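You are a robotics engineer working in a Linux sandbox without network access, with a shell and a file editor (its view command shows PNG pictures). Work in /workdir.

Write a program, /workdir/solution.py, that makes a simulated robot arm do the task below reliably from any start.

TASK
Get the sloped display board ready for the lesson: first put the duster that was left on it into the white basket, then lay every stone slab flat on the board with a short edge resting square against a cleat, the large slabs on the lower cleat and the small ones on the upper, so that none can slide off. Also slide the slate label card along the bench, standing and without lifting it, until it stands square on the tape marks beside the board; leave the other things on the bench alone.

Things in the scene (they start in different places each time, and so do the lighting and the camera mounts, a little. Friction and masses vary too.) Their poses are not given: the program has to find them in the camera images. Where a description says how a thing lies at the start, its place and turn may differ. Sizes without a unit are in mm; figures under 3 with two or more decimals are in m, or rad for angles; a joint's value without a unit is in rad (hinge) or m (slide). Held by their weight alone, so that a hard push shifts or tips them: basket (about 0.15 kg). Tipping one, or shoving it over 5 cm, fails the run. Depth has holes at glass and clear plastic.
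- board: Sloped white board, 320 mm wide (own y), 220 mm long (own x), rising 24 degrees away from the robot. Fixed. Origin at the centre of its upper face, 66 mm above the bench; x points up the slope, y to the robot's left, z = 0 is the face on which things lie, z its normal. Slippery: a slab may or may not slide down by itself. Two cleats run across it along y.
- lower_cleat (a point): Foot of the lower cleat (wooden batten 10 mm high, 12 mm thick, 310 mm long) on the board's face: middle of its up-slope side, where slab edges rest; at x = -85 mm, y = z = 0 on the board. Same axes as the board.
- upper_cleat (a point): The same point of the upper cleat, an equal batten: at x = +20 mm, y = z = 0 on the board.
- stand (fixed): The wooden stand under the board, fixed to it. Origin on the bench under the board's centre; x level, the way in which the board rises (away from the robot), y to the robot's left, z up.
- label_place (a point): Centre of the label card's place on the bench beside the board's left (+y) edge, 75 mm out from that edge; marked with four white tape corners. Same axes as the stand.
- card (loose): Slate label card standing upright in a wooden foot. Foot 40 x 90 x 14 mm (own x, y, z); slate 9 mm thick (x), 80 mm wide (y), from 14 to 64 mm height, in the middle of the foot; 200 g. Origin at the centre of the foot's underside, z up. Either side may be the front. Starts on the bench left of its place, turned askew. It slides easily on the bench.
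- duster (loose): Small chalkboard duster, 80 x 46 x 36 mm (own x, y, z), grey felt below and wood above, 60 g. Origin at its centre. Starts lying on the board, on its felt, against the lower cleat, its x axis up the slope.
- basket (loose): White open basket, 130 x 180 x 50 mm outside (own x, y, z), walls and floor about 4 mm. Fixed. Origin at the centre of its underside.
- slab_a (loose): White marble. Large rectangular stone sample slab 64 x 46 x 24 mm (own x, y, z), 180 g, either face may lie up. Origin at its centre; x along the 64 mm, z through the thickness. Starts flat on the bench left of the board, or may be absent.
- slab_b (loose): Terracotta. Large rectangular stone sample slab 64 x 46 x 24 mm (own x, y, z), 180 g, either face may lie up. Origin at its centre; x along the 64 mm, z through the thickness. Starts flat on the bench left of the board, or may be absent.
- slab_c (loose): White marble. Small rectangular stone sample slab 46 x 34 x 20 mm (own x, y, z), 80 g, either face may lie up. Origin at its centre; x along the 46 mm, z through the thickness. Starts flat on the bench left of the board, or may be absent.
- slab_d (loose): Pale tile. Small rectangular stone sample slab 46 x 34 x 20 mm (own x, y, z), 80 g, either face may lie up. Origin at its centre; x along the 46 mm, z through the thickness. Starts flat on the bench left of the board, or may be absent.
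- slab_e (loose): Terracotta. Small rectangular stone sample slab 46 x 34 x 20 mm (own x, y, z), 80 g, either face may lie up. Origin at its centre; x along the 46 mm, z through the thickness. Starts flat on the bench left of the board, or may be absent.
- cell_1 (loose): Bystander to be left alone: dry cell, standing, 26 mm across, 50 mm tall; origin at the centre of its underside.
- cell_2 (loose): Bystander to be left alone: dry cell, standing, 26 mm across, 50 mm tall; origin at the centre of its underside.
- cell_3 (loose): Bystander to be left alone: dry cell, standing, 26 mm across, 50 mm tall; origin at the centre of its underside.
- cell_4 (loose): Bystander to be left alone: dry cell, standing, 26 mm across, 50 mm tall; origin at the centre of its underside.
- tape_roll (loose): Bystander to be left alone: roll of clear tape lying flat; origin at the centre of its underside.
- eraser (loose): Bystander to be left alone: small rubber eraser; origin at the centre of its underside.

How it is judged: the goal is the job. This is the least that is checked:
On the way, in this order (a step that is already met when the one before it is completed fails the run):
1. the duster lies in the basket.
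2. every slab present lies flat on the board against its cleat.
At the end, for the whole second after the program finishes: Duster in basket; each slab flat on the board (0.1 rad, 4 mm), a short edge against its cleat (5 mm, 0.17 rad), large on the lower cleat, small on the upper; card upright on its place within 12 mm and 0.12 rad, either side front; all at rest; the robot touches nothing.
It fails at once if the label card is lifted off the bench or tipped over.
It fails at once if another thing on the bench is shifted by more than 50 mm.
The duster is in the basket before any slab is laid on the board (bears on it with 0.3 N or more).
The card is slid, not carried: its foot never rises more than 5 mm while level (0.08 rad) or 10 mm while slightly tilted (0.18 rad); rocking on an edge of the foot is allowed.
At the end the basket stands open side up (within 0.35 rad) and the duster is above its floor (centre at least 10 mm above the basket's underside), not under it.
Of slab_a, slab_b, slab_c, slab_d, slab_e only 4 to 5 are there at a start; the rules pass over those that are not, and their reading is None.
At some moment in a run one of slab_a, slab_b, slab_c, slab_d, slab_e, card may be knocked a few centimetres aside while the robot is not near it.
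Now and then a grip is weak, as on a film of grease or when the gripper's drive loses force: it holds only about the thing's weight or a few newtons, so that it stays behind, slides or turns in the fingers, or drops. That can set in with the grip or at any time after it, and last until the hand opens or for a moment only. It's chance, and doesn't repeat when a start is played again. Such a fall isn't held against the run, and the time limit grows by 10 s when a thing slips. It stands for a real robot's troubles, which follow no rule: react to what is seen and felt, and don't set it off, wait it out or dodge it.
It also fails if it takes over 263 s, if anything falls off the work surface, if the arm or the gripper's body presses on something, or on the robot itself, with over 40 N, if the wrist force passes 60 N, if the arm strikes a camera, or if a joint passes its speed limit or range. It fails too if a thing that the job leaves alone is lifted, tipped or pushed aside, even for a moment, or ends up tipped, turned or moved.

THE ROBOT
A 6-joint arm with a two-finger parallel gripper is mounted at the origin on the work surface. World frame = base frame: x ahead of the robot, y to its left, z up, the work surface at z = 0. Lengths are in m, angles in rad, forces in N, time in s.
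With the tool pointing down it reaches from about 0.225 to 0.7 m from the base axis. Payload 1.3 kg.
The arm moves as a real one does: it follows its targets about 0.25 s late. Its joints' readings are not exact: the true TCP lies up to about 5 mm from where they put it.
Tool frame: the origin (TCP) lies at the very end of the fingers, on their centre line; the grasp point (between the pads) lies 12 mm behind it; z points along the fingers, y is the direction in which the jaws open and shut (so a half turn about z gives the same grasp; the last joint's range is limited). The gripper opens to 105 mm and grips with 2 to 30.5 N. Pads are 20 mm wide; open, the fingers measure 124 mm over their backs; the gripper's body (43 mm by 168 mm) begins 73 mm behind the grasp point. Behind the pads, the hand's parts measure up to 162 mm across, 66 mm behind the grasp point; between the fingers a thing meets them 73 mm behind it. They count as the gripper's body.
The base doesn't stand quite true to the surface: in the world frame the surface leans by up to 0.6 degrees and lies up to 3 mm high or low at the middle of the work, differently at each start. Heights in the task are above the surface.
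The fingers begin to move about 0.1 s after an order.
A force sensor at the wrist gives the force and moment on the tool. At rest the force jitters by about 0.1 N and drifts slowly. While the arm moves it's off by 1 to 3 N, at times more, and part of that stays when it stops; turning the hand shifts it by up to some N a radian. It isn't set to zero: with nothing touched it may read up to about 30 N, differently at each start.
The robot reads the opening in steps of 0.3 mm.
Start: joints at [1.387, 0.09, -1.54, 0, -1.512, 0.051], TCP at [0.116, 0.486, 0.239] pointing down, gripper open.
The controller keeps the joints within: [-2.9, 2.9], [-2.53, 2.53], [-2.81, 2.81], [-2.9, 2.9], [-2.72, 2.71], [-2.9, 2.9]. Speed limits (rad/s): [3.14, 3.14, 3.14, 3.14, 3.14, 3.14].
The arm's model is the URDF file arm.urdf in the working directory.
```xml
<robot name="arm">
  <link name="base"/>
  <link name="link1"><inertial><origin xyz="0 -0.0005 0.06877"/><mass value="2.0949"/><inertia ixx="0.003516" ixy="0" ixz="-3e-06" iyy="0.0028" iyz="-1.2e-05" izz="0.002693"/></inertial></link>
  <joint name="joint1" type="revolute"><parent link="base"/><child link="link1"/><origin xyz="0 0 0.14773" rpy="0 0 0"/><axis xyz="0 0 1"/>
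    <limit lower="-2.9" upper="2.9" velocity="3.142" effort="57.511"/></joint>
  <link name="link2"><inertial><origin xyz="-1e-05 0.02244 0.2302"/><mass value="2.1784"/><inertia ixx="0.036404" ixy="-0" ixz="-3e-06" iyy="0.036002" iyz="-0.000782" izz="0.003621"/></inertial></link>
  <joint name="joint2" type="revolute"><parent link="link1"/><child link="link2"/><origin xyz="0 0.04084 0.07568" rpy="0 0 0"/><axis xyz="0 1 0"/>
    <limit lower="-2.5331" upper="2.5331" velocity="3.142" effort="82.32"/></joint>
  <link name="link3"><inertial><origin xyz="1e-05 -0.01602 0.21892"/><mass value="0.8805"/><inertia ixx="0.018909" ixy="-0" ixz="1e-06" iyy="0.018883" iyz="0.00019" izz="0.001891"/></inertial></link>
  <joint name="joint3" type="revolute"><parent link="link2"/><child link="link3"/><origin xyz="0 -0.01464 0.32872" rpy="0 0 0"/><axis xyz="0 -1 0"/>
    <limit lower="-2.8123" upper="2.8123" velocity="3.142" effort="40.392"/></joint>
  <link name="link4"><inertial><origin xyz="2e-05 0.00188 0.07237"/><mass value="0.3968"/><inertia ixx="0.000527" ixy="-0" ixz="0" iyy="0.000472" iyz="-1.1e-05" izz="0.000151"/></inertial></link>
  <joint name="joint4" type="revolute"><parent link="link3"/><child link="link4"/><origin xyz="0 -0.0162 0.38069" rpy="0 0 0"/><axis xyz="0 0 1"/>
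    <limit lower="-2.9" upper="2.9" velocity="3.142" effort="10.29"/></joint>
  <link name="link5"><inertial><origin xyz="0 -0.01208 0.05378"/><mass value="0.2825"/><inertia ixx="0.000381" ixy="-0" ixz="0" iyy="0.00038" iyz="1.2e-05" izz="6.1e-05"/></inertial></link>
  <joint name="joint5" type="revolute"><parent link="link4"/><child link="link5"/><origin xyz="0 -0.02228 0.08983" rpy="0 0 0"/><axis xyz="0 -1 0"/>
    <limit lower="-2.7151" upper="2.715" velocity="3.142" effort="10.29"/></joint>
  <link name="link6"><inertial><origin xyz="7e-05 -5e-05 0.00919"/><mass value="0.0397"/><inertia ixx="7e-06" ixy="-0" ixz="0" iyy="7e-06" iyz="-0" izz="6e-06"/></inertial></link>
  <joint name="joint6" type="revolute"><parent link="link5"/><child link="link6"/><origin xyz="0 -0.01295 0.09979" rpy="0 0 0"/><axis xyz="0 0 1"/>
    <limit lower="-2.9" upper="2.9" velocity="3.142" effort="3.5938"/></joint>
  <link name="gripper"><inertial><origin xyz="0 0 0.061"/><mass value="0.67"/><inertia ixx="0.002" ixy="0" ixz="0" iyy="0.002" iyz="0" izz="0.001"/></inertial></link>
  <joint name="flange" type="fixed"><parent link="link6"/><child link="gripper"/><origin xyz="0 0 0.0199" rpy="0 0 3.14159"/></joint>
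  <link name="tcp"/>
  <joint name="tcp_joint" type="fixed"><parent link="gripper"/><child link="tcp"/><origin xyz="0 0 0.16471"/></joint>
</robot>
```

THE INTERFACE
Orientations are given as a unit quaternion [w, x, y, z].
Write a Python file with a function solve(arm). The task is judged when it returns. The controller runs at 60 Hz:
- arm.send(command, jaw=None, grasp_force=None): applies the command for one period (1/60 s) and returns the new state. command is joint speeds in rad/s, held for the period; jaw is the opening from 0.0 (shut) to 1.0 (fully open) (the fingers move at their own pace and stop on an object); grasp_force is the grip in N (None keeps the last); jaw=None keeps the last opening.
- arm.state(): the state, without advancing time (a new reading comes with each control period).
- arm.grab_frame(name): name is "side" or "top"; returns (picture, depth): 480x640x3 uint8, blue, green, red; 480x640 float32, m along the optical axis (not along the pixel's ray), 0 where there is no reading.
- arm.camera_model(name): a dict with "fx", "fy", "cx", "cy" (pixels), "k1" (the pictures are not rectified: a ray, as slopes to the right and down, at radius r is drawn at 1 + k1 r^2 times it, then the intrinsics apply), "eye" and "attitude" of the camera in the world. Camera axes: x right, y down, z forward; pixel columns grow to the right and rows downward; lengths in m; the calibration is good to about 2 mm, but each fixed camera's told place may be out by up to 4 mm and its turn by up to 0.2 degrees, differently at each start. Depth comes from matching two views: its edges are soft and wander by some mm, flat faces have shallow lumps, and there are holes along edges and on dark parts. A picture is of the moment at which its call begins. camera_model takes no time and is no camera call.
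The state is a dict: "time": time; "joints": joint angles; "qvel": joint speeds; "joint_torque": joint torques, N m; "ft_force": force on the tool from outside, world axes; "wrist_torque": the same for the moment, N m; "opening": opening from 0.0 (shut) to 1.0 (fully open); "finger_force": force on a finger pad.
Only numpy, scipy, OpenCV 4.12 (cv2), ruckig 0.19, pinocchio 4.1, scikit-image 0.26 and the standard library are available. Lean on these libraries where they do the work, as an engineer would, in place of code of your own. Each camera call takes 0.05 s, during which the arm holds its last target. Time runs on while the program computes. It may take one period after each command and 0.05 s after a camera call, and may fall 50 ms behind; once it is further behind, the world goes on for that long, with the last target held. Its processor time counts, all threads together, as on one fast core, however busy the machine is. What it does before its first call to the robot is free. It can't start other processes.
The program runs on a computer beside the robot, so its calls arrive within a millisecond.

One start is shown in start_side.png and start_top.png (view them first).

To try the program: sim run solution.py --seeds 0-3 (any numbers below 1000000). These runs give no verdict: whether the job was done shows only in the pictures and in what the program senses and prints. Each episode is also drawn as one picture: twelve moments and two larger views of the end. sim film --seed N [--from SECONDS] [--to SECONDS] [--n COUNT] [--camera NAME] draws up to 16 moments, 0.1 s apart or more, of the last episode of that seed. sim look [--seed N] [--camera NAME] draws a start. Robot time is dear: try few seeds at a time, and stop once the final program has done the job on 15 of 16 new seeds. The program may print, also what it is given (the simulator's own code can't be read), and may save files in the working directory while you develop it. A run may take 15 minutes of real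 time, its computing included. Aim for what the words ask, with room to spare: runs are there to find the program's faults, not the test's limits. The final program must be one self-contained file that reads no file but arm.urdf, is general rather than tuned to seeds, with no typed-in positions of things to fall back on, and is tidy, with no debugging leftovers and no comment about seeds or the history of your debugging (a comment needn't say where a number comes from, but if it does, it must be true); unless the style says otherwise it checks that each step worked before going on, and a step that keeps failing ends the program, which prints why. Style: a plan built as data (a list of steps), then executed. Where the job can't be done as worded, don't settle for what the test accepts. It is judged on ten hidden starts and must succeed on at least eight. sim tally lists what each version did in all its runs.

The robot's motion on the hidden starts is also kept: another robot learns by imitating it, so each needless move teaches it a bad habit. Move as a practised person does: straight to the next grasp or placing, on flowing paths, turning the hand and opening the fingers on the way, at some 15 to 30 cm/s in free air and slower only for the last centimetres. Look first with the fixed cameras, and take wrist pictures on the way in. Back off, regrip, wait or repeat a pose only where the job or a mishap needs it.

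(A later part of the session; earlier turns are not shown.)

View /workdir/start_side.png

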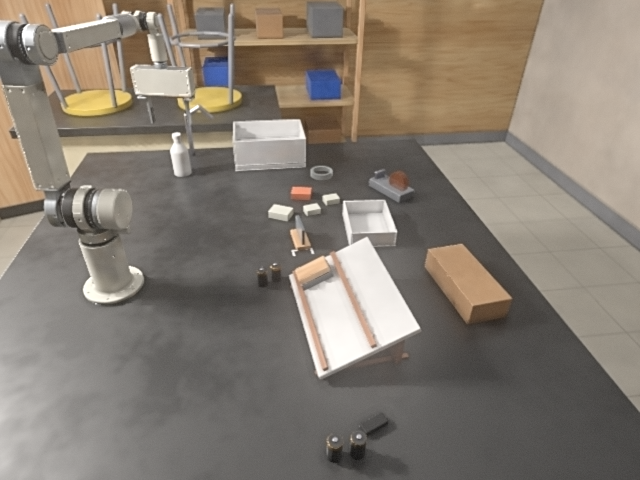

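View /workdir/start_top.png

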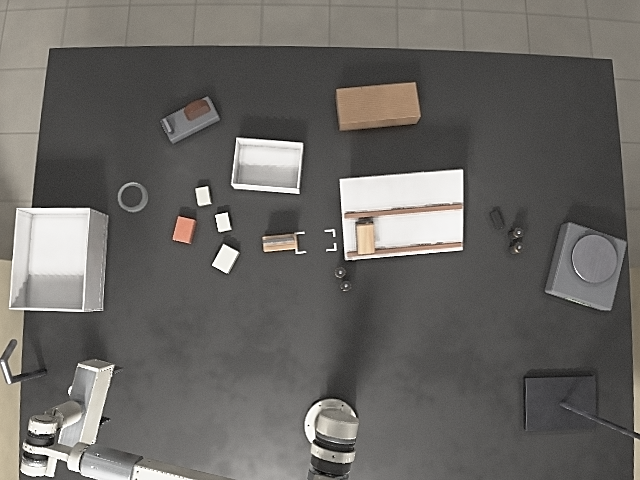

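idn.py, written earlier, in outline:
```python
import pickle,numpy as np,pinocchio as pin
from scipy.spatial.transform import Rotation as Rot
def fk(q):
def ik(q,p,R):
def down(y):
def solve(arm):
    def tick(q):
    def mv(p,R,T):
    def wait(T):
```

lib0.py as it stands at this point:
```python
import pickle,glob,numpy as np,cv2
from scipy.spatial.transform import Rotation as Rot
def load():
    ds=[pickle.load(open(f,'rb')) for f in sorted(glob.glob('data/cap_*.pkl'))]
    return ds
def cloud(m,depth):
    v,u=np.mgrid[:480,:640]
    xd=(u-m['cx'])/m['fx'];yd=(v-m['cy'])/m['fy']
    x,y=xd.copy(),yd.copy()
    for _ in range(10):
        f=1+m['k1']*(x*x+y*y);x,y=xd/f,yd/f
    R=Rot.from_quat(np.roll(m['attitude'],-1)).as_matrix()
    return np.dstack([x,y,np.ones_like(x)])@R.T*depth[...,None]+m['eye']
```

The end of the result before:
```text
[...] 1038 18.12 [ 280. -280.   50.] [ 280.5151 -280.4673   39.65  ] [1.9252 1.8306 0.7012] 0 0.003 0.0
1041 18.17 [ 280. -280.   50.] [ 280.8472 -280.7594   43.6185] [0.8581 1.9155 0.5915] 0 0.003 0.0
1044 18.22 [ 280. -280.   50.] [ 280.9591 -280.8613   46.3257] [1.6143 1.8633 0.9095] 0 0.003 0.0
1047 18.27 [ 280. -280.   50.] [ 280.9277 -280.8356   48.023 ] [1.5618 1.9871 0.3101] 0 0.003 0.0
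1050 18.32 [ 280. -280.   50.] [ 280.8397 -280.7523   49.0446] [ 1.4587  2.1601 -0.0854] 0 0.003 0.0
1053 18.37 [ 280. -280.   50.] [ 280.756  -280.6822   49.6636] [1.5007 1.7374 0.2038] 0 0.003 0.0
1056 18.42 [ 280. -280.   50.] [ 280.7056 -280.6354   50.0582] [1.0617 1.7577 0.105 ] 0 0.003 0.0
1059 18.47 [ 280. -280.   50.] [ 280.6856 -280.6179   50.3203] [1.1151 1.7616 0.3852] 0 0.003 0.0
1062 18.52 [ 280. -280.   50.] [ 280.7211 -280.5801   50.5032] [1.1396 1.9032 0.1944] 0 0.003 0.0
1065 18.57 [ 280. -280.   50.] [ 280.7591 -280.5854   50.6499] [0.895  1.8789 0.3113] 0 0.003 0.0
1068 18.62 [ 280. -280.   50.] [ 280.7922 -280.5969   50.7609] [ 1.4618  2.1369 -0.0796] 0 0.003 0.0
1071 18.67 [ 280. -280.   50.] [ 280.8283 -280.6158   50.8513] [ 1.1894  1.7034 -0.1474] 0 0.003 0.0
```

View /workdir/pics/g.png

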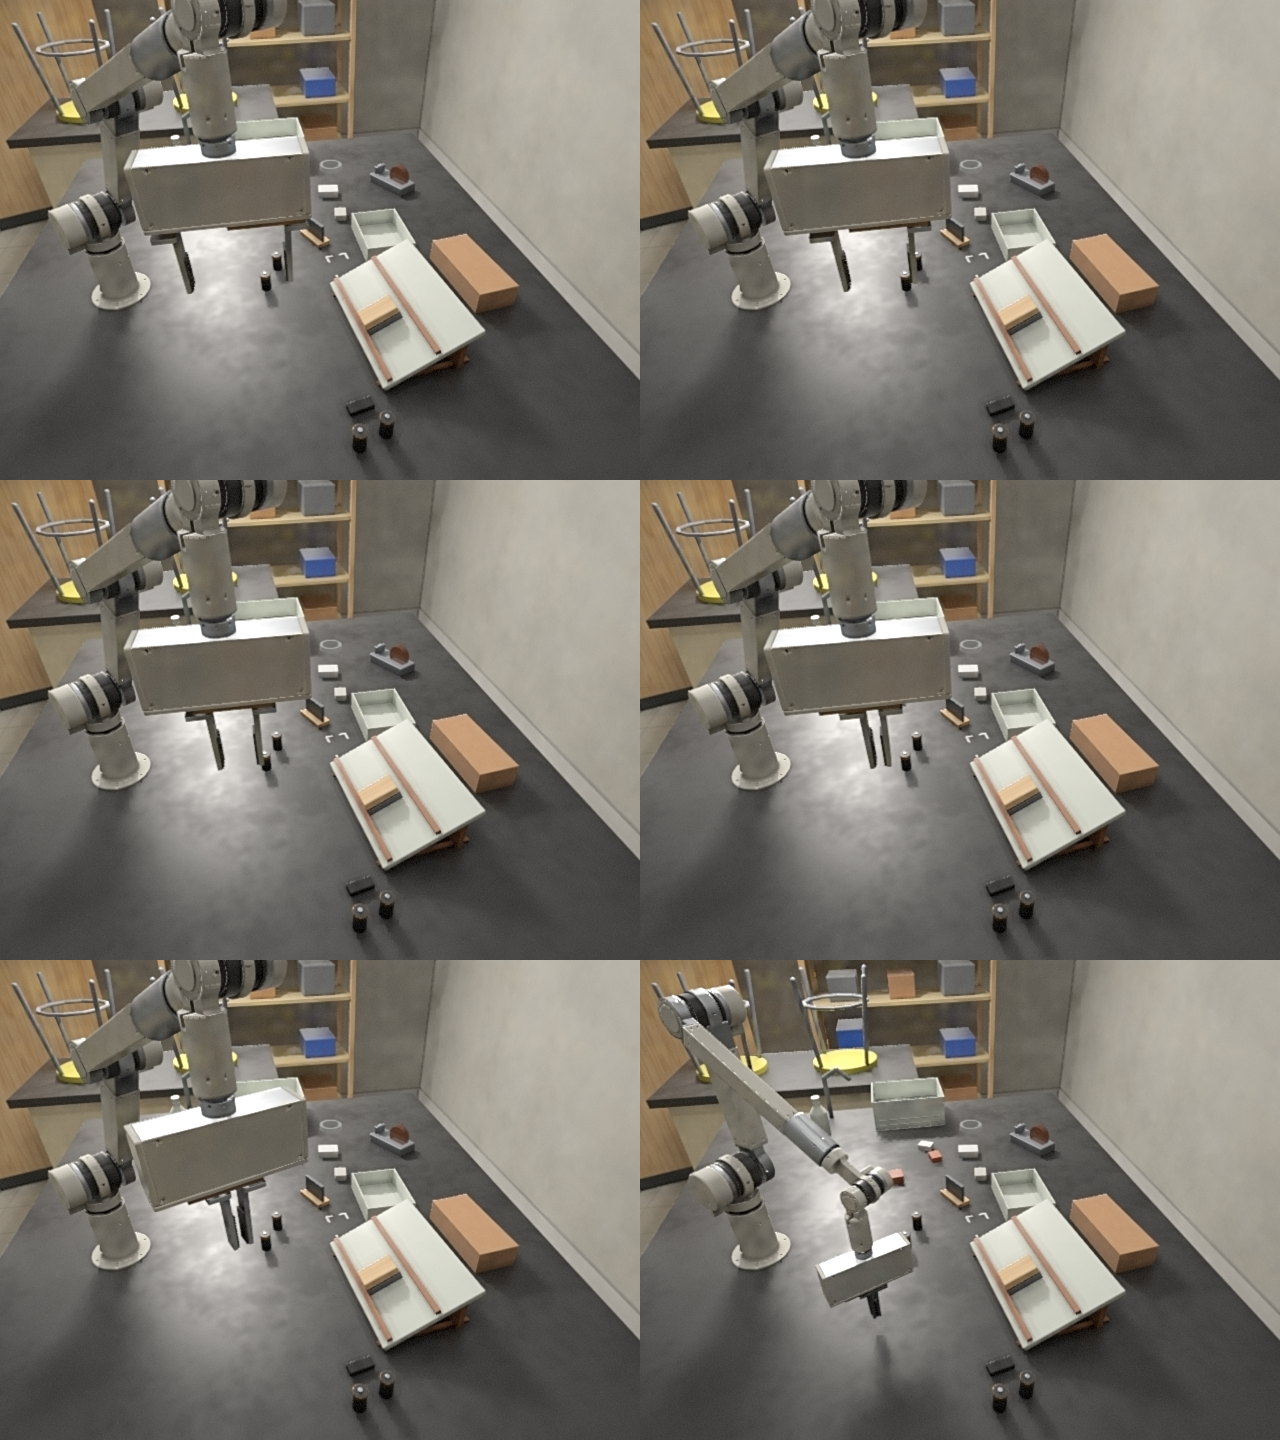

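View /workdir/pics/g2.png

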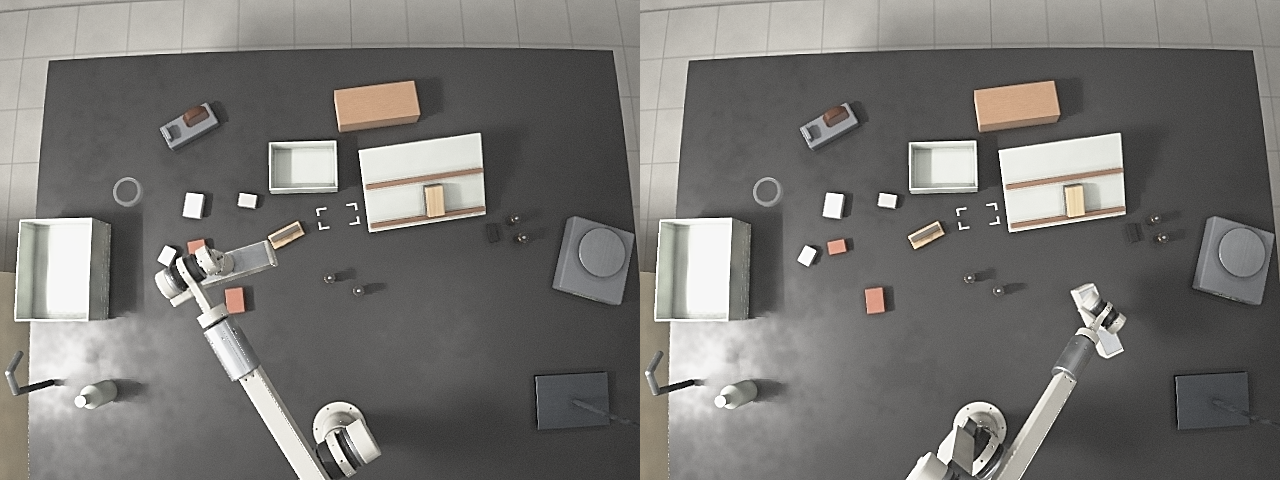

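```bash
cd /workdir; cat > v4.py <<'E'
from idn import *
from lib0 import cloud
import cv2
from scipy.optimize import least_squares
from scipy.signal import lfilter
np.set_printoptions(precision=4,suppress=True,linewidth=170)
log,pics,ms,mt=pickle.load(open('data/id.pkl','rb'))
Q=np.array([l[0] for l in log[:150]]);A=np.array([l[2]['joints'] for l in log[:150]]);t=np.arange(150)/60
for j in(0,1,2,4,5):
    def r(p):
        u=np.interp(t-p[0],t,Q[:,j])-Q[0,j]
        for tau in p[1:3]:
            a=np.exp(-1/60/abs(tau));u=lfilter([1-a],[1,-a],u)
        return u+A[0,j]-A[:,j]+p[3]*np.minimum(t,1)
    o=least_squares(r,[.1,.1,.03,0]);print(j,o.x,np.std(o.fun))
out=[]
for k,c,m in((2,1,ms),(5,1,ms),(1,2,mt),(0,2,mt),(7,2,mt)):
    s=pics[k][0];p,R=fk(s['joints']);im,d=pics[k][c];L=(cloud(m,d)-p)@R
    ok=(d>0)&(abs(L[...,0])<.06)&(abs(L[...,1])<.12)&(L[...,2]>-.22)&(L[...,2]<.01)
    c1=np.zeros((500,700,3),'u1');l=L[ok]*2000
    for (a,b,z),col in zip(l,im[ok]):
        c1[int(450+z),int(240+b)]=255;c1[int(450+z),min(699,int(580+a))]=255
    out.append(c1)
    if c==2:
        kk=ok&(abs(L[...,0])<.012)&(abs(L[...,1])>.05)&(abs(L[...,1])<.075);print(np.percentile(L[kk][:,2],[10,50,90]))
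        P=cloud(m,d);kk=(d>0)&(np.hypot(P[...,0]-.28,P[...,1]+.28)<.04)&(P[...,2]<.02)
        if kk.any():print('bench',np.median(P[kk][:,2]))
cv2.imwrite('pics/g.png',np.vstack([np.hstack(out[:2]),np.hstack(out[2:4])]))
cv2.imwrite('pics/g2.png',np.hstack([cv2.resize(a,None,fx=5,fy=5,interpolation=cv2.INTER_CUBIC) for a in (pics[1][2][0][220:340,150:290],pics[7][2][0][260:380,400:520])]))
E
python3 v4.py
```

View /workdir/pics/g.png

View /workdir/pics/g2.png

```text
0 [0.1327 0.1178 0.0004 0.0006] 0.0002618916320052286
1 [ 0.1353  0.136   0.0001 -0.0027] 0.0013636587239800693
2 [ 0.1362  0.1341 -0.0003  0.0007] 0.0010320789266210436
4 [0.1269 0.1272 0.0008 0.0005] 0.00028890185036247265
5 [0.076  0.0858 0.0858 0.0209] 0.003782793359654303
[-0.1622 -0.1602 -0.1563]
bench -0.0014151212326533047
[-0.1637 -0.1607 -0.0362]
bench -0.001209215503546246
[-0.1647 -0.1604 -0.1565]
bench -0.00035443927663481034
```

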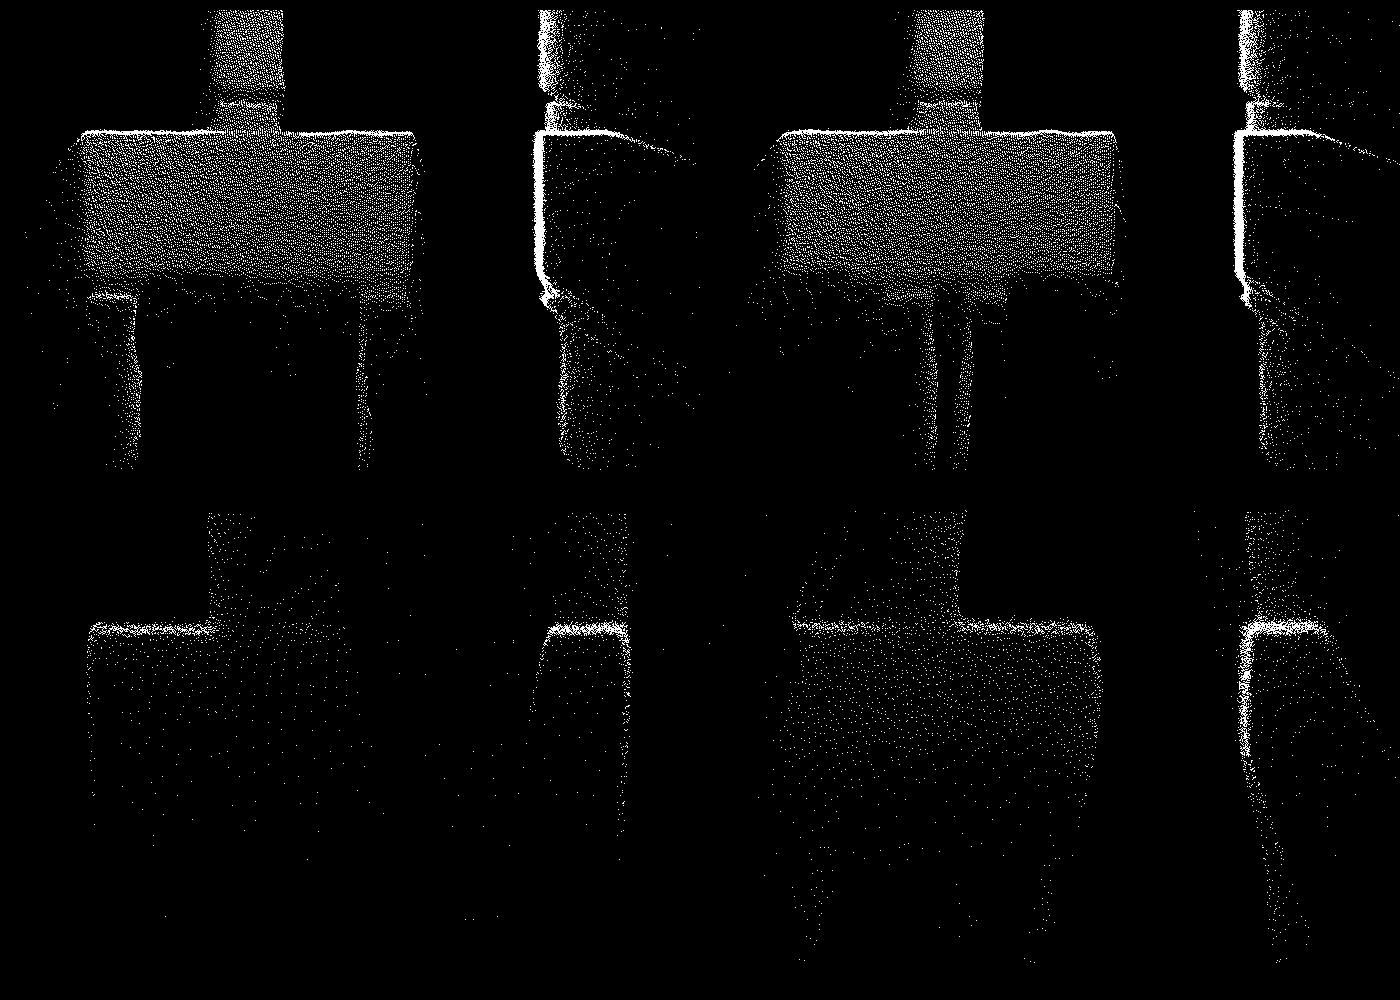

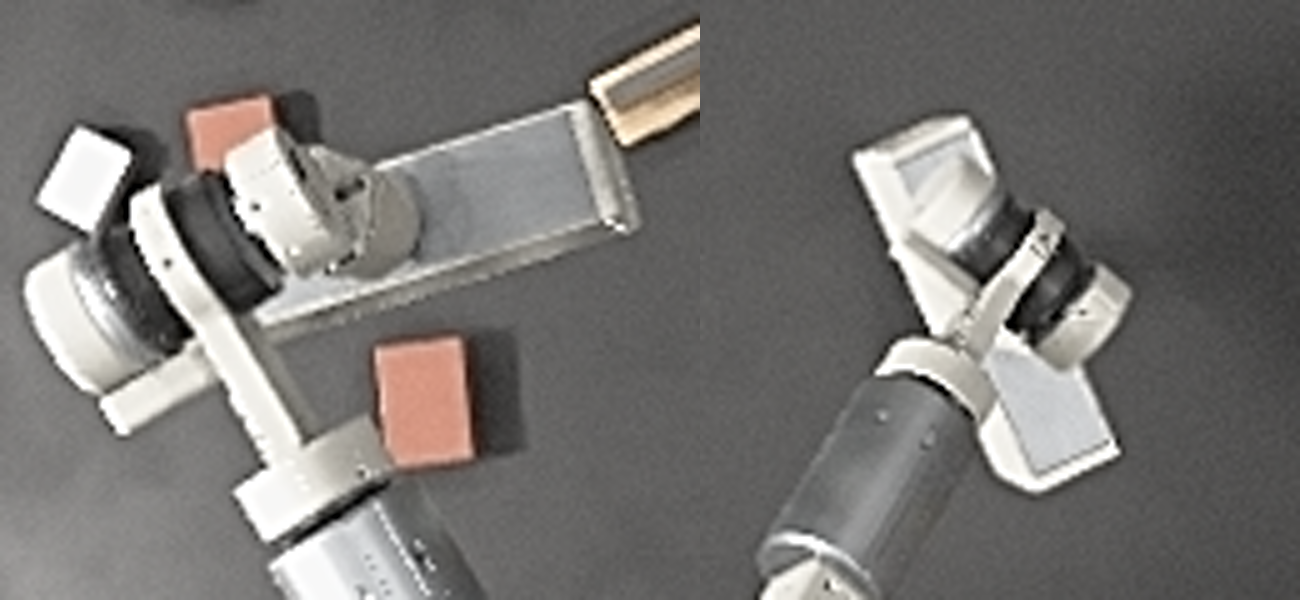

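```bash
cd /workdir; cat > p1.py <<'E'
"""Get the sloped display board ready: duster into the basket, slabs against the cleats, card on its marks.

All geometry is in the bench frame: the top camera's world frame, levelled so that z = 0 is the bench.
Poses are 4x4 matrices. make_plan() turns what is seen into a list of steps and solve() executes it.
"""
from collections import deque, namedtuple
from dataclasses import dataclass

import cv2
import numpy as np
import pinocchio as pin
from scipy.interpolate import BSpline
from scipy.ndimage import gaussian_filter1d
from scipy.spatial import ConvexHull
from scipy.spatial.transform import Rotation

cv2.setNumThreads(1)

# ---------------------------------------------------------------- sizes of things (m, rad)

SLOPE = np.radians(24)
BOARD = (0.220, 0.320, 0.010)
BOARD_HEIGHT = 0.066
CLEAT = (0.012, 0.310, 0.010)
CLEAT_X = {"large": -0.085, "small": 0.020}
SLOTS = {"large": (-0.020, 0.065), "small": (-0.045, 0.0225, 0.090)}    # along the cleats, farthest first
BLOCKS = {"large": (0.064, 0.046, 0.024), "small": (0.046, 0.034, 0.020), "duster": (0.080, 0.046, 0.036)}
BASKET = (0.130, 0.180, 0.050)
BASKET_WALL = 0.004
CARD_FOOT = (0.040, 0.090, 0.014)
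CARD_SLATE = (0.009, 0.080, 0.064)
PLACE_Y = BOARD[1] / 2 + 0.075
CELL_RADIUS, CELL_HEIGHT = 0.013, 0.050

JAW_SPAN = 0.105
FINGER = (0.020, 0.0095, 0.078)         # width, thickness, free length
HAND = (0.043, 0.168, 0.075)            # the gripper's body ...
HAND_BACK = 0.160                       # ... and how far its back lies behind the TCP


class Mishap(Exception):
    """A step went wrong in a way that another look and another try may mend."""


class GiveUp(Exception):
    """The job cannot be finished."""


# ---------------------------------------------------------------- geometry

def pose(x=0.0, y=0.0, z=0.0, yaw=0.0, pitch=0.0):
    T = np.eye(4)
    c, s, cp, sp = np.cos(yaw), np.sin(yaw), np.cos(pitch), np.sin(pitch)
    T[:3, :3] = [[c * cp, -s, c * sp], [s * cp, c, s * sp], [-sp, 0, cp]]
    T[:3, 3] = x, y, z
    return T


DOWN = pose(pitch=np.pi)
HALF_TURN = pose(yaw=np.pi)
inv = np.linalg.inv
norm = np.linalg.norm


def apply(T, points):
    return np.asarray(points) @ T[:3, :3].T + T[:3, 3]


def yaw_of(T):
    return np.arctan2(T[1, 0], T[0, 0])


def planar(T):
    return np.array([T[0, 3], T[1, 3], yaw_of(T)])


def fold(angle):
    """The angle, up to half turns, that is nearest to zero."""
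    return (angle + np.pi / 2) % np.pi - np.pi / 2


def ease(u):
    u = np.clip(u, 0, 1)
    return u * u * (3 - 2 * u)


def corners(size):
    """Corners of a box whose origin is the centre of its underside."""
    return np.array([[x * size[0], y * size[1], z * size[2]] for z in (0, 1)
                     for x, y in ((-.5, -.5), (.5, -.5), (.5, .5), (-.5, .5))])


def patch(length, width, step, z=0.0):
    """Points that cover a rectangle about the origin."""
    x, y = np.meshgrid(*(np.linspace(-d / 2, d / 2, int(np.ceil(d / step)) + 1) for d in (length, width)))
    return np.c_[x.ravel(), y.ravel(), np.full(x.size, z)]


def fit_plane(points, tolerance):
    """Coefficients of z = a x + b y + c, ignoring outliers."""
    A = np.c_[points[:, :2], np.ones(len(points))]
    keep = np.ones(len(points), bool)
    for k in (4, 2, 1, 1):
        abc = np.linalg.lstsq(A[keep], points[keep, 2], rcond=None)[0]
        keep = abs(A @ abc - points[:, 2]) < k * tolerance
    return abc


def tilt_to(normal):
    """The smallest rotation that takes z to the normal."""
    T = np.eye(4)
    T[:3, :3] = Rotation.align_vectors([normal], [[0, 0, 1]])[0].as_matrix()
    return T


@dataclass(eq=False)
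class Thing:
    """A box; T is the centre of its underside and size its extent as it lies now."""
    kind: str
    T: np.ndarray
    size: tuple
    support: str = "bench"

    @property
    def centre(self):
        return apply(self.T, [0, 0, self.size[2] / 2])

    @property
    def flat(self):
        return self.size == BLOCKS[self.kind]

    def corners(self, grow=0.0):
        return apply(self.T, corners(np.add(self.size, [2 * grow, 2 * grow, 0])))


# ---------------------------------------------------------------- cameras

class Camera:
    def __init__(self, model):
        self.focal = np.array([model["fx"], model["fy"]])
        self.centre = np.array([model["cx"], model["cy"]])
        self.k1 = model["k1"]
        T = np.eye(4)
        T[:3, :3] = Rotation.from_quat(np.roll(model["attitude"], -1)).as_matrix()
        T[:3, 3] = model["eye"]
        drawn = ((np.dstack(np.meshgrid(np.arange(640), np.arange(480))) - self.centre) / self.focal).astype("f4")
        radius = np.linspace(0, 1.2, 200)
        scale = 1 + self.k1 * radius ** 2
        scale = np.interp(np.hypot(drawn[..., 0], drawn[..., 1]), radius * scale, scale).astype("f4")
        self.slopes = np.dstack([drawn / scale[..., None], np.ones_like(scale)])
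        self.mount(T)

    def mount(self, T):
        self.T, self.T_inv = T, inv(T)
        self.rays = cv2.transform(self.slopes, T[:3, :3])

    def project(self, points):
        p = apply(self.T_inv, points)
        s = p[..., :2] / p[..., 2:]
        return s * (1 + self.k1 * (s * s).sum(-1, keepdims=True)) * self.focal + self.centre

    def cover(self, mask, points, value=1):
        """Paint the outline of a convex body into a picture-sized mask."""
        cv2.fillConvexPoly(mask, cv2.convexHull(np.round(self.project(points)).astype(np.int32)), value)


def sample(image, pixels):
    return cv2.remap(image, pixels.astype("f4").reshape(len(pixels), -1, 2), None, cv2.INTER_LINEAR
                     ).reshape(pixels.shape[:-1])


def grown(mask, pixels):
    return cv2.dilate(mask.astype("u1"), np.ones((2 * pixels + 1,) * 2, "u1")) > 0


def opened(mask, size):
    return cv2.morphologyEx(mask.astype("u1"), cv2.MORPH_OPEN, np.ones((size, size), "u1")) > 0


def blobs(mask, least):
    """Pixel indices (rows, columns) of each connected part, largest first."""
    _, labels, stats, _ = cv2.connectedComponentsWithStats(mask.astype("u1"), connectivity=4)
    for i in 1 + np.argsort(-stats[1:, 4]):
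        x, y, w, h, area = stats[i]
        if area >= least:
            rows, columns = np.nonzero(labels[y:y + h, x:x + w] == i)
            yield rows + y, columns + x


class View:
    """One top picture: a bench-frame point per pixel, colour classes, and what the arm hides."""

    def __init__(self, camera, picture, depth, tcp):
        self.camera = camera
        self.holes = depth <= 0
        weight = cv2.blur((~self.holes).astype("f4"), (3, 3))
        depth = cv2.blur(depth, (3, 3)) / np.maximum(weight, 1e-3)
        self.valid = weight > 0.2
        self.points = cv2.transform(camera.rays * depth[..., None], np.c_[np.eye(3), camera.T[:3, 3]])
        self.x, self.y, self.z = cv2.split(self.points)
        blue, green, self.red = (c.astype("f4") for c in cv2.split(picture))
        reach = np.hypot(self.x, self.y)
        self.near = self.valid & (reach > 0.15) & (reach < 0.85) & (self.x > 0.1) & (self.z > -0.03)
        bench_level = np.median(self.red[::4, ::4][(self.near & (abs(self.z) < 0.005))[::4, ::4]])
        self.light = self.red > bench_level + 28
        self.coloured = self.red - blue > 0.13 * self.red + 4
        self.wood = self.coloured & (green - blue > 0.36 * (self.red - blue))
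        hand = np.zeros(depth.shape, "u1")
        camera.cover(hand, apply(tcp @ pose(z=-HAND_BACK), corners(HAND)))
        camera.cover(hand, apply(tcp @ pose(z=-0.085), corners((FINGER[0], 0.1, 0.085))))
        self.hidden = grown((self.valid & (self.z > 0.16)) | (hand > 0), 4)

    def heights_over(self, T):
        return cv2.transform(self.points, inv(T)[2:3])

    def covered(self, things, grow):
        mask = np.zeros(self.z.shape, "u1")
        for thing in things:
            self.camera.cover(mask, thing.corners(grow))
        return mask > 0

    def shows(self, thing, grow=0.004):
        """Whether the arm leaves the thing in plain sight."""
        top = apply(thing.T, patch(thing.size[0] + 2 * grow, thing.size[1] + 2 * grow, 0.01, thing.size[2]))
        return sample(self.hidden.astype("f4"), self.camera.project(top)).mean() < 0.03

    def fit_outline(self, T, size, reaches=(4, 2, 2), skip=None, turn=True):
        """Shift and turn a light box in its own xy plane until its outline lies on the picture's edges.

        Returns the pose and the information matrix of the edge points that agree with it.
        """
        project, box = self.camera.project, corners(size)
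        ring = ConvexHull(project(apply(T, box))).vertices
        spots, along = [], []
        for a, b in zip(box[ring], box[np.roll(ring, -1)]):
            pixels = norm(project(apply(T, a)) - project(apply(T, b)))
            u = np.arange(2, pixels - 1.5, 1.2)[:, None] / pixels
            spots.append(a + u * (b - a))
            along.append(np.tile((b - a) * 0.01, (len(u), 1)))
        spots, along = np.vstack(spots), np.vstack(along)
        nudges = [pose(x=1e-3), pose(y=1e-3), pose(yaw=1e-3)][:3 if turn else 2]
        skip = (self.hidden if skip is None else skip).astype("f4")
        for reach in reaches:
            at = project(apply(T, spots))
            tangent = project(apply(T, spots + along)) - at
            out = tangent[:, ::-1] * [1, -1] / norm(tangent, axis=1, keepdims=True)
            steps = np.arange(-reach - 0.5, reach + 0.51, 0.25)
            profile = sample(self.red, at[:, None] + steps[None, :, None] * out[:, None])
            drop = gaussian_filter1d(profile[:, :-4] - profile[:, 4:], 1.5, axis=1)
            miss = steps[2:-2][drop.argmax(1)]
            good = (drop.max(1) > 12) & (abs(miss) < reach) & (sample(skip, at) < 0.5)
            J = np.stack([((project(apply(T @ n, spots)) - at) * out).sum(1) for n in nudges], 1)
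            step, weight = np.zeros(len(nudges)), good * 1.0
            for _ in range(5):
                step = np.linalg.solve(J.T * weight @ J + 1e-3 * np.eye(len(step)), J.T * weight @ miss)
                weight = good / (1 + ((J @ step - miss) / 0.5) ** 2)
            T = T @ pose(step[0] * 1e-3, step[1] * 1e-3, yaw=step[2] * 1e-3 if turn else 0)
        unit = J[:, :2] / norm(J[:, :2], axis=1, keepdims=True)
        return T, unit.T * weight @ unit


# ---------------------------------------------------------------- finding things

def match_rectangle(view, mask, T, span, sizes, step=0.0025):
    """Best fit of one of the rectangles to a pixel mask, searched within span of T in T's xy plane.

    Returns (score, pose, size) for each size; a score of 1 is a perfect fit.
    """
    radius = max(np.hypot(s[0], s[1]) for s in sizes) / 2 + 3 * step
    k, n = int(radius / step), int(radius / step) + int(span / step)
    x, y = np.meshgrid(*[np.arange(-n, n + 1) * step] * 2)
    image = sample(mask.astype("f4"), view.camera.project(apply(T, np.dstack([x, y, 0 * x]))))
    x, y = (a[n - k:n + k + 1, n - k:n + k + 1] for a in (x, y))
    best = {}
    for yaw in np.arange(0, np.pi, np.pi / 24):
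        u, v = abs(x * np.cos(yaw) + y * np.sin(yaw)), abs(y * np.cos(yaw) - x * np.sin(yaw))
        for size in sizes:
            outside = np.maximum(u - size[0] / 2, v - size[1] / 2) / step
            inner = np.clip(0.5 - outside, 0, 1)
            rim = np.clip(3 - outside, 0, 1) - inner
            kernel = (inner / inner.sum() - 0.7 * rim / rim.sum()).astype("f4")
            _, score, _, (i, j) = cv2.minMaxLoc(cv2.matchTemplate(image, kernel, cv2.TM_CCORR))
            if size not in best or score > best[size][0]:
                best[size] = score, T @ pose((i + k - n) * step, (j + k - n) * step, yaw=yaw), size
    return list(best.values())


def find_board(view):
    """Pose of the stand, from the sloped light face and its outline."""
    gx, gy = (cv2.Sobel(cv2.GaussianBlur(a, (0, 0), 2.5), cv2.CV_32F, 0, 1) for a in (view.x, view.z))
    sloped = view.near & view.light & (view.z > 0.02) & (view.z < 0.125) & (abs(gy / (gx + 1e-9) - 0.45) < 0.25)
    seed = next(blobs(opened(sloped, 5), 500), None)
    if seed is None:
        raise GiveUp("the board is not to be seen")
    face = seed
    for _ in range(3):
        a, b, c = fit_plane(view.points[face], 0.004)
        on_plane = abs(a * view.x + b * view.y + c - view.z - -0.003) < 0.012
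        face = next(blobs(opened(view.near & view.light & on_plane & (view.z > 0.018), 5), 500))
    yaw = np.arctan2(b, a)
    local = apply(pose(yaw=-yaw), view.points[face])
    x = np.median(local[:, 0] + (BOARD_HEIGHT - local[:, 2]) / np.tan(SLOPE))
    stand = pose(yaw=yaw) @ pose(x, np.percentile(local[:, 1], [2, 98]).mean())
    for reaches in ((7, 4), (3, 2), (2,)):
        under = stand @ pose(z=BOARD_HEIGHT, pitch=-SLOPE) @ pose(z=-BOARD[2])
        top = view.fit_outline(under, BOARD, reaches)[0] @ pose(z=BOARD[2])
        eye = view.camera.T[:3, 3]
        centre = eye + (top[:3, 3] - eye) * (eye[2] - BOARD_HEIGHT) / (eye[2] - top[2, 3])
        stand = pose(centre[0], centre[1], yaw=np.arctan2(-top[0, 1], top[1, 1]))
    return stand


def find_basket(view, board):
    """The white thing of the basket's size that has a low floor and a rim."""
    white = view.near & view.light & ~view.coloured & (view.z < 0.06) & ~view.covered([board], 0.003)
    found = []
    for part in blobs(opened(white, 5), 1500):
        x, y, _ = view.points[part].mean(0)
        found += match_rectangle(view, white, pose(x, y, BASKET[2]), 0.04, [BASKET], 0.005)
    score, T, _ = max(found, key=lambda f: f[0], default=(0, None, None))
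    if score < 0.6:
        raise GiveUp("the basket is not to be seen")
    return Thing("basket", view.fit_outline(T @ pose(z=-BASKET[2]), BASKET)[0], BASKET)


def find_card(view, taken):
    """The wooden foot with a slate standing on it, or None."""
    free = view.near & ~view.hidden & ~view.covered(taken, 0.002)
    wood = free & view.wood & (view.z > 0.004) & (view.z < 0.07)
    body = cv2.morphologyEx(wood.astype("u1"), cv2.MORPH_CLOSE, np.ones((9, 9), "u1")) > 0
    found = []
    for part in blobs(body, 200):
        x, y, _ = view.points[part].mean(0)
        if len(part[0]) < 1500:
            found += match_rectangle(view, body, pose(x, y, CARD_FOOT[2]), 0.02, [CARD_FOOT])
    for score, T, _ in sorted(found, key=lambda f: -f[0]):
        T = view.fit_outline(T @ pose(z=-CARD_FOOT[2]), CARD_FOOT, (3, 2, 2))[0]
        ridge = view.camera.project(apply(T, patch(0.014, 0.05, 0.002, CARD_SLATE[2])))
        ridge_height = np.percentile(sample(view.z * view.valid, ridge), 70)
        middle = view.camera.project(apply(T, patch(0.003, 0.06, 0.002, CARD_SLATE[2])))
        if score > 0.55 and ridge_height > 0.03 and sample(view.wood.astype("f4"), middle).mean() < 0.6:
            return Thing("card", T, CARD_FOOT)
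    return None


def find_place(view, stand, taken):
    """Pose of the tape marks, sought along the line that runs beside the board's left edge."""
    step, half = 0.001, (0.028, 0.053)
    x, y = np.meshgrid(np.arange(-170, 171) * step, np.arange(-62, 63) * step)
    pixels = view.camera.project(apply(stand, np.dstack([x, y + PLACE_Y, 0 * x])))
    free = sample((~view.covered(taken, 0.005) & ~view.hidden).astype("f4"), pixels) > 0.99
    red = sample(view.red, pixels)
    tape = (np.clip((red - np.median(red[free]) - 20) / 60, 0, 1) * free).astype("f4")
    u, v = abs(x[:, 130:211]) - half[0], abs(y[:, 130:211]) - half[1]
    marks = (abs(np.maximum(u, v) + 0.002) < 0.0025) & (np.minimum(u, v) > -0.02)
    kernel = cv2.GaussianBlur(marks.astype("f4"), (0, 0), 1.2)
    score = (cv2.matchTemplate(tape, kernel, cv2.TM_CCORR)
             - 0.3 * cv2.matchTemplate(free * (1 - tape), kernel, cv2.TM_CCORR))[0]
    if score.max() < 25:
        return None
    return stand @ pose(x[0, 40 + score.argmax()], PLACE_Y)


def find_cells(view, mask):
    """Centres of the dry cells among the masked pixels, from the bright terminal on each."""
    smooth = cv2.GaussianBlur(view.red, (0, 0), 0.9)
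    spot = smooth - cv2.GaussianBlur(view.red, (0, 0), 2.5)
    peaks = mask & (view.z > 0.028) & (view.z < 0.06) & (spot > 14) & (spot == cv2.dilate(spot, np.ones((9, 9))))
    eye, cells = view.camera.T[:3, 3], []
    for row, column in zip(*np.nonzero(peaks)):
        window = np.s_[row - 1:row + 2, column - 1:column + 2]
        ray = np.average(view.camera.rays[window].reshape(-1, 3), 0, np.maximum(spot[window], 0).ravel())
        if view.light[row - 4:row + 5, column - 4:column + 5].mean() < 0.35:
            cells.append((eye + ray * (CELL_HEIGHT - eye[2]) / ray[2])[:2])
    return cells


def rests(kind):
    """The three ways in which a block can lie, as (long side, short side, height)."""
    a, b, c = BLOCKS[kind]
    return (a, b, c), (a, c, b), (b, c, a)


def find_blocks(view, support, T, region, kinds):
    """Slabs and duster on a support whose face is the xy plane of T, within a pixel region."""
    height = view.heights_over(T)
    raised = opened(region & (height > 0.011) & (height < 0.095), 3)
    found = []
    for part in blobs(raised, 60):
        left = np.zeros_like(raised)
        left[part] = True
        while len(found) < 7 and (rest := next(blobs(opened(left, 3), 60), None)):
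            level = np.percentile(height[rest], 75)
            top = left & (height > 0.55 * level)
            local = apply(inv(T), view.points[rest])
            middle, span = local.mean(0), np.ptp(local[:, :2], axis=0).max() / 2
            shapes = {size: kind for kind in kinds for size in rests(kind)
                      if size[2] < level + 0.011 and (size == BLOCKS[kind] or size[2] > level - 0.008)}
            if not shapes:
                break
            matches = match_rectangle(view, top, T @ pose(middle[0], middle[1], level),
                                      max(0.008, span - 0.02), list(shapes))
            score, at, size = max(matches, key=lambda m: m[0] - 10 * min(abs(m[2][2] - level), 0.015))
            if score < 0.5:
                break
            if level < size[2] + 0.006:
                at = at @ pose(z=size[2] - level)
            block = Thing(shapes[size], at @ pose(z=-size[2]), size, support)
            if support == "bench":
                block.T = view.fit_outline(block.T, size, (3, 2, 2))[0]
            found.append(block)
            left &= ~view.covered([block], 0.005)
    return found
E
cat > t1.py <<'E'
from p1 import *
import lib0,time
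np.set_printoptions(precision=1,suppress=True,linewidth=170)
out=[];ort=[]
for d in lib0.load():
    t0=time.process_time();cam=Camera(d['top_m']);tcp=pose(.116,.486,.237,-1.8)@DOWN
    v=View(cam,*d['top'][0],tcp)
    a,b,c=fit_plane(v.points[v.near&(abs(v.z)<.015)][::7],.003)
    B=pose(z=c)@tilt_to([-a,-b,1]);cam.mount(inv(B)@cam.T);t1=time.process_time()
    v=View(cam,*d['top'][0],tcp);t2=time.process_time()
    st=find_board(v);F=st@pose(z=.066,pitch=-SLOPE);board=Thing('board',F@pose(z=-.01),BOARD)
    bk=find_basket(v,board);t3=time.process_time();card=find_card(v,[board,bk]);t4=time.process_time()
    bl=find_blocks(v,'bench',np.eye(4),v.near&v.light&~v.hidden&~v.covered([board,bk,card],.003)&(np.hypot(v.x,v.y)<.72)&(v.y<.53)&(v.y>-.1),['large','small']);t5=time.process_time()
    du=find_blocks(v,'board',F,v.covered([board],0.01),['duster']);t6=time.process_time()
    pl=find_place(v,st,[board,bk,card]+bl)
    cells=find_cells(v,v.near&~v.hidden&~v.covered([board,bk,card]+bl,.003))
    print('t',np.diff([t0,t1,t2,t3,t4,t5,t6])*1e3,'place',None if pl is None else (inv(st)@pl)[:2,3]*1e3,[(x.kind,round(x.T[2,3]*1e3)) for x in bl],[planar(inv(F)@x.T)*1e3 for x in du],len(cells),'face',np.median(v.heights_over(F)[v.covered([board],-.01)])*1e3)
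    im=cv2.resize(d['top'][0][0],None,fx=3,fy=3,interpolation=cv2.INTER_CUBIC)
    for t in [board,bk,card]+bl+du+([Thing('p',pl,(.056,.106,0))] if pl is not None else [])+[Thing('c',F@pose(x-.006),CLEAT) for x in CLEAT_X.values()]:
        cv2.polylines(im,[np.round((cam.project(t.corners()[4:])*3+1)*8).astype('i4')],True,(0,200,0),1,cv2.LINE_AA,3)
    for c in cells: cv2.circle(im,tuple(np.round(cam.project(np.r_[c,.05])*3+1).astype(int)),15,(0,0,255))
    out.append(im[330:990,400:1600])
    x,y=np.meshgrid(np.arange(-100,31)*.001,np.arange(-70,71)*.001)
    ort.append(cv2.resize(sample(v.red,cam.project(apply(st,np.dstack([x,y+PLACE_Y,0*x])))),None,fx=3,fy=3))
cv2.imwrite('pics/a.png',np.vstack(out[:3]));cv2.imwrite('pics/b.png',np.vstack([np.hstack(out[3:5]),np.hstack(out[6:8])]))
cv2.imwrite('pics/c.png',np.vstack([np.hstack(ort[:4]),np.hstack(ort[4:8])]))
E
OMP_NUM_THREADS=1 OPENBLAS_NUM_THREADS=1 python3 t1.py
```

View /workdir/pics/a.png

View /workdir/pics/c.png

```text
t [ 52.5  14.3  55.4  21.5 105.5  21.8] place [-41. 235.] [('large', 0), ('large', 0), ('small', 0), ('small', 0), ('small', 0)] [array([-44. , -13.6,   0. ])] 4 face 1.0605901
t [ 37.1   4.7  54.9  21.9 103.5  22.1] place [-41. 235.] [('small', 0), ('small', 0), ('small', 0), ('small', 0), ('small', 0)] [array([-45.2,  91.6,   0. ])] 4 face 0.8908659
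t [32.   5.4 56.3 22.1 81.2 21.7] place [-40. 235.] [('large', 0), ('small', 0), ('small', 0), ('small', 0)] [array([-40. ,  51.3,  -0. ])] 4 face 0.19425154
t [22.1  5.4 67.8 13.3 98.8 13.5] place [-40. 235.] [('large', 0), ('small', 0), ('small', 0), ('small', 0), ('small', 0)] [array([-44.7, -17.1,   0. ])] 5 face 1.132071
t [ 20.4   5.6  56.4  13.1 101.8  20.5] place [-40. 235.] [('large', 0), ('large', 0), ('small', 0), ('small', 0), ('small', 0)] [array([-39.9, -25.6,  -0. ])] 4 face 0.16330183
t [34.8  5.1 61.  12.1 76.3 20. ] place [-40. 235.] [('large', 0), ('small', 0), ('small', 0), ('small', 0)] [array([-38.7,  30.5,  -0. ])] 4 face 0.22244453
t [ 27.8   5.   65.4  21.1 104.6  20.6] place [-40. 235.] [('large', 0), ('large', 0), ('small', 0), ('small', 0), ('small', 0)] [array([-41.2, -24.8,  -0. ])] 5 face 0.36537647
t [ 31.2   5.1  55.   21.6 107.6  22.2] place [-40. 235.] [('large', 0), ('large', 0), ('small', 0), ('small', 0), ('small', 0)] [array([-44.6,  83.1,  -0. ])] 4 face 0.37039816
[ WARN:0@2.708] global loadsave.cpp:1063 imwrite_ Unsupported depth image for selected encoder is fallbacked to CV_8U.
```

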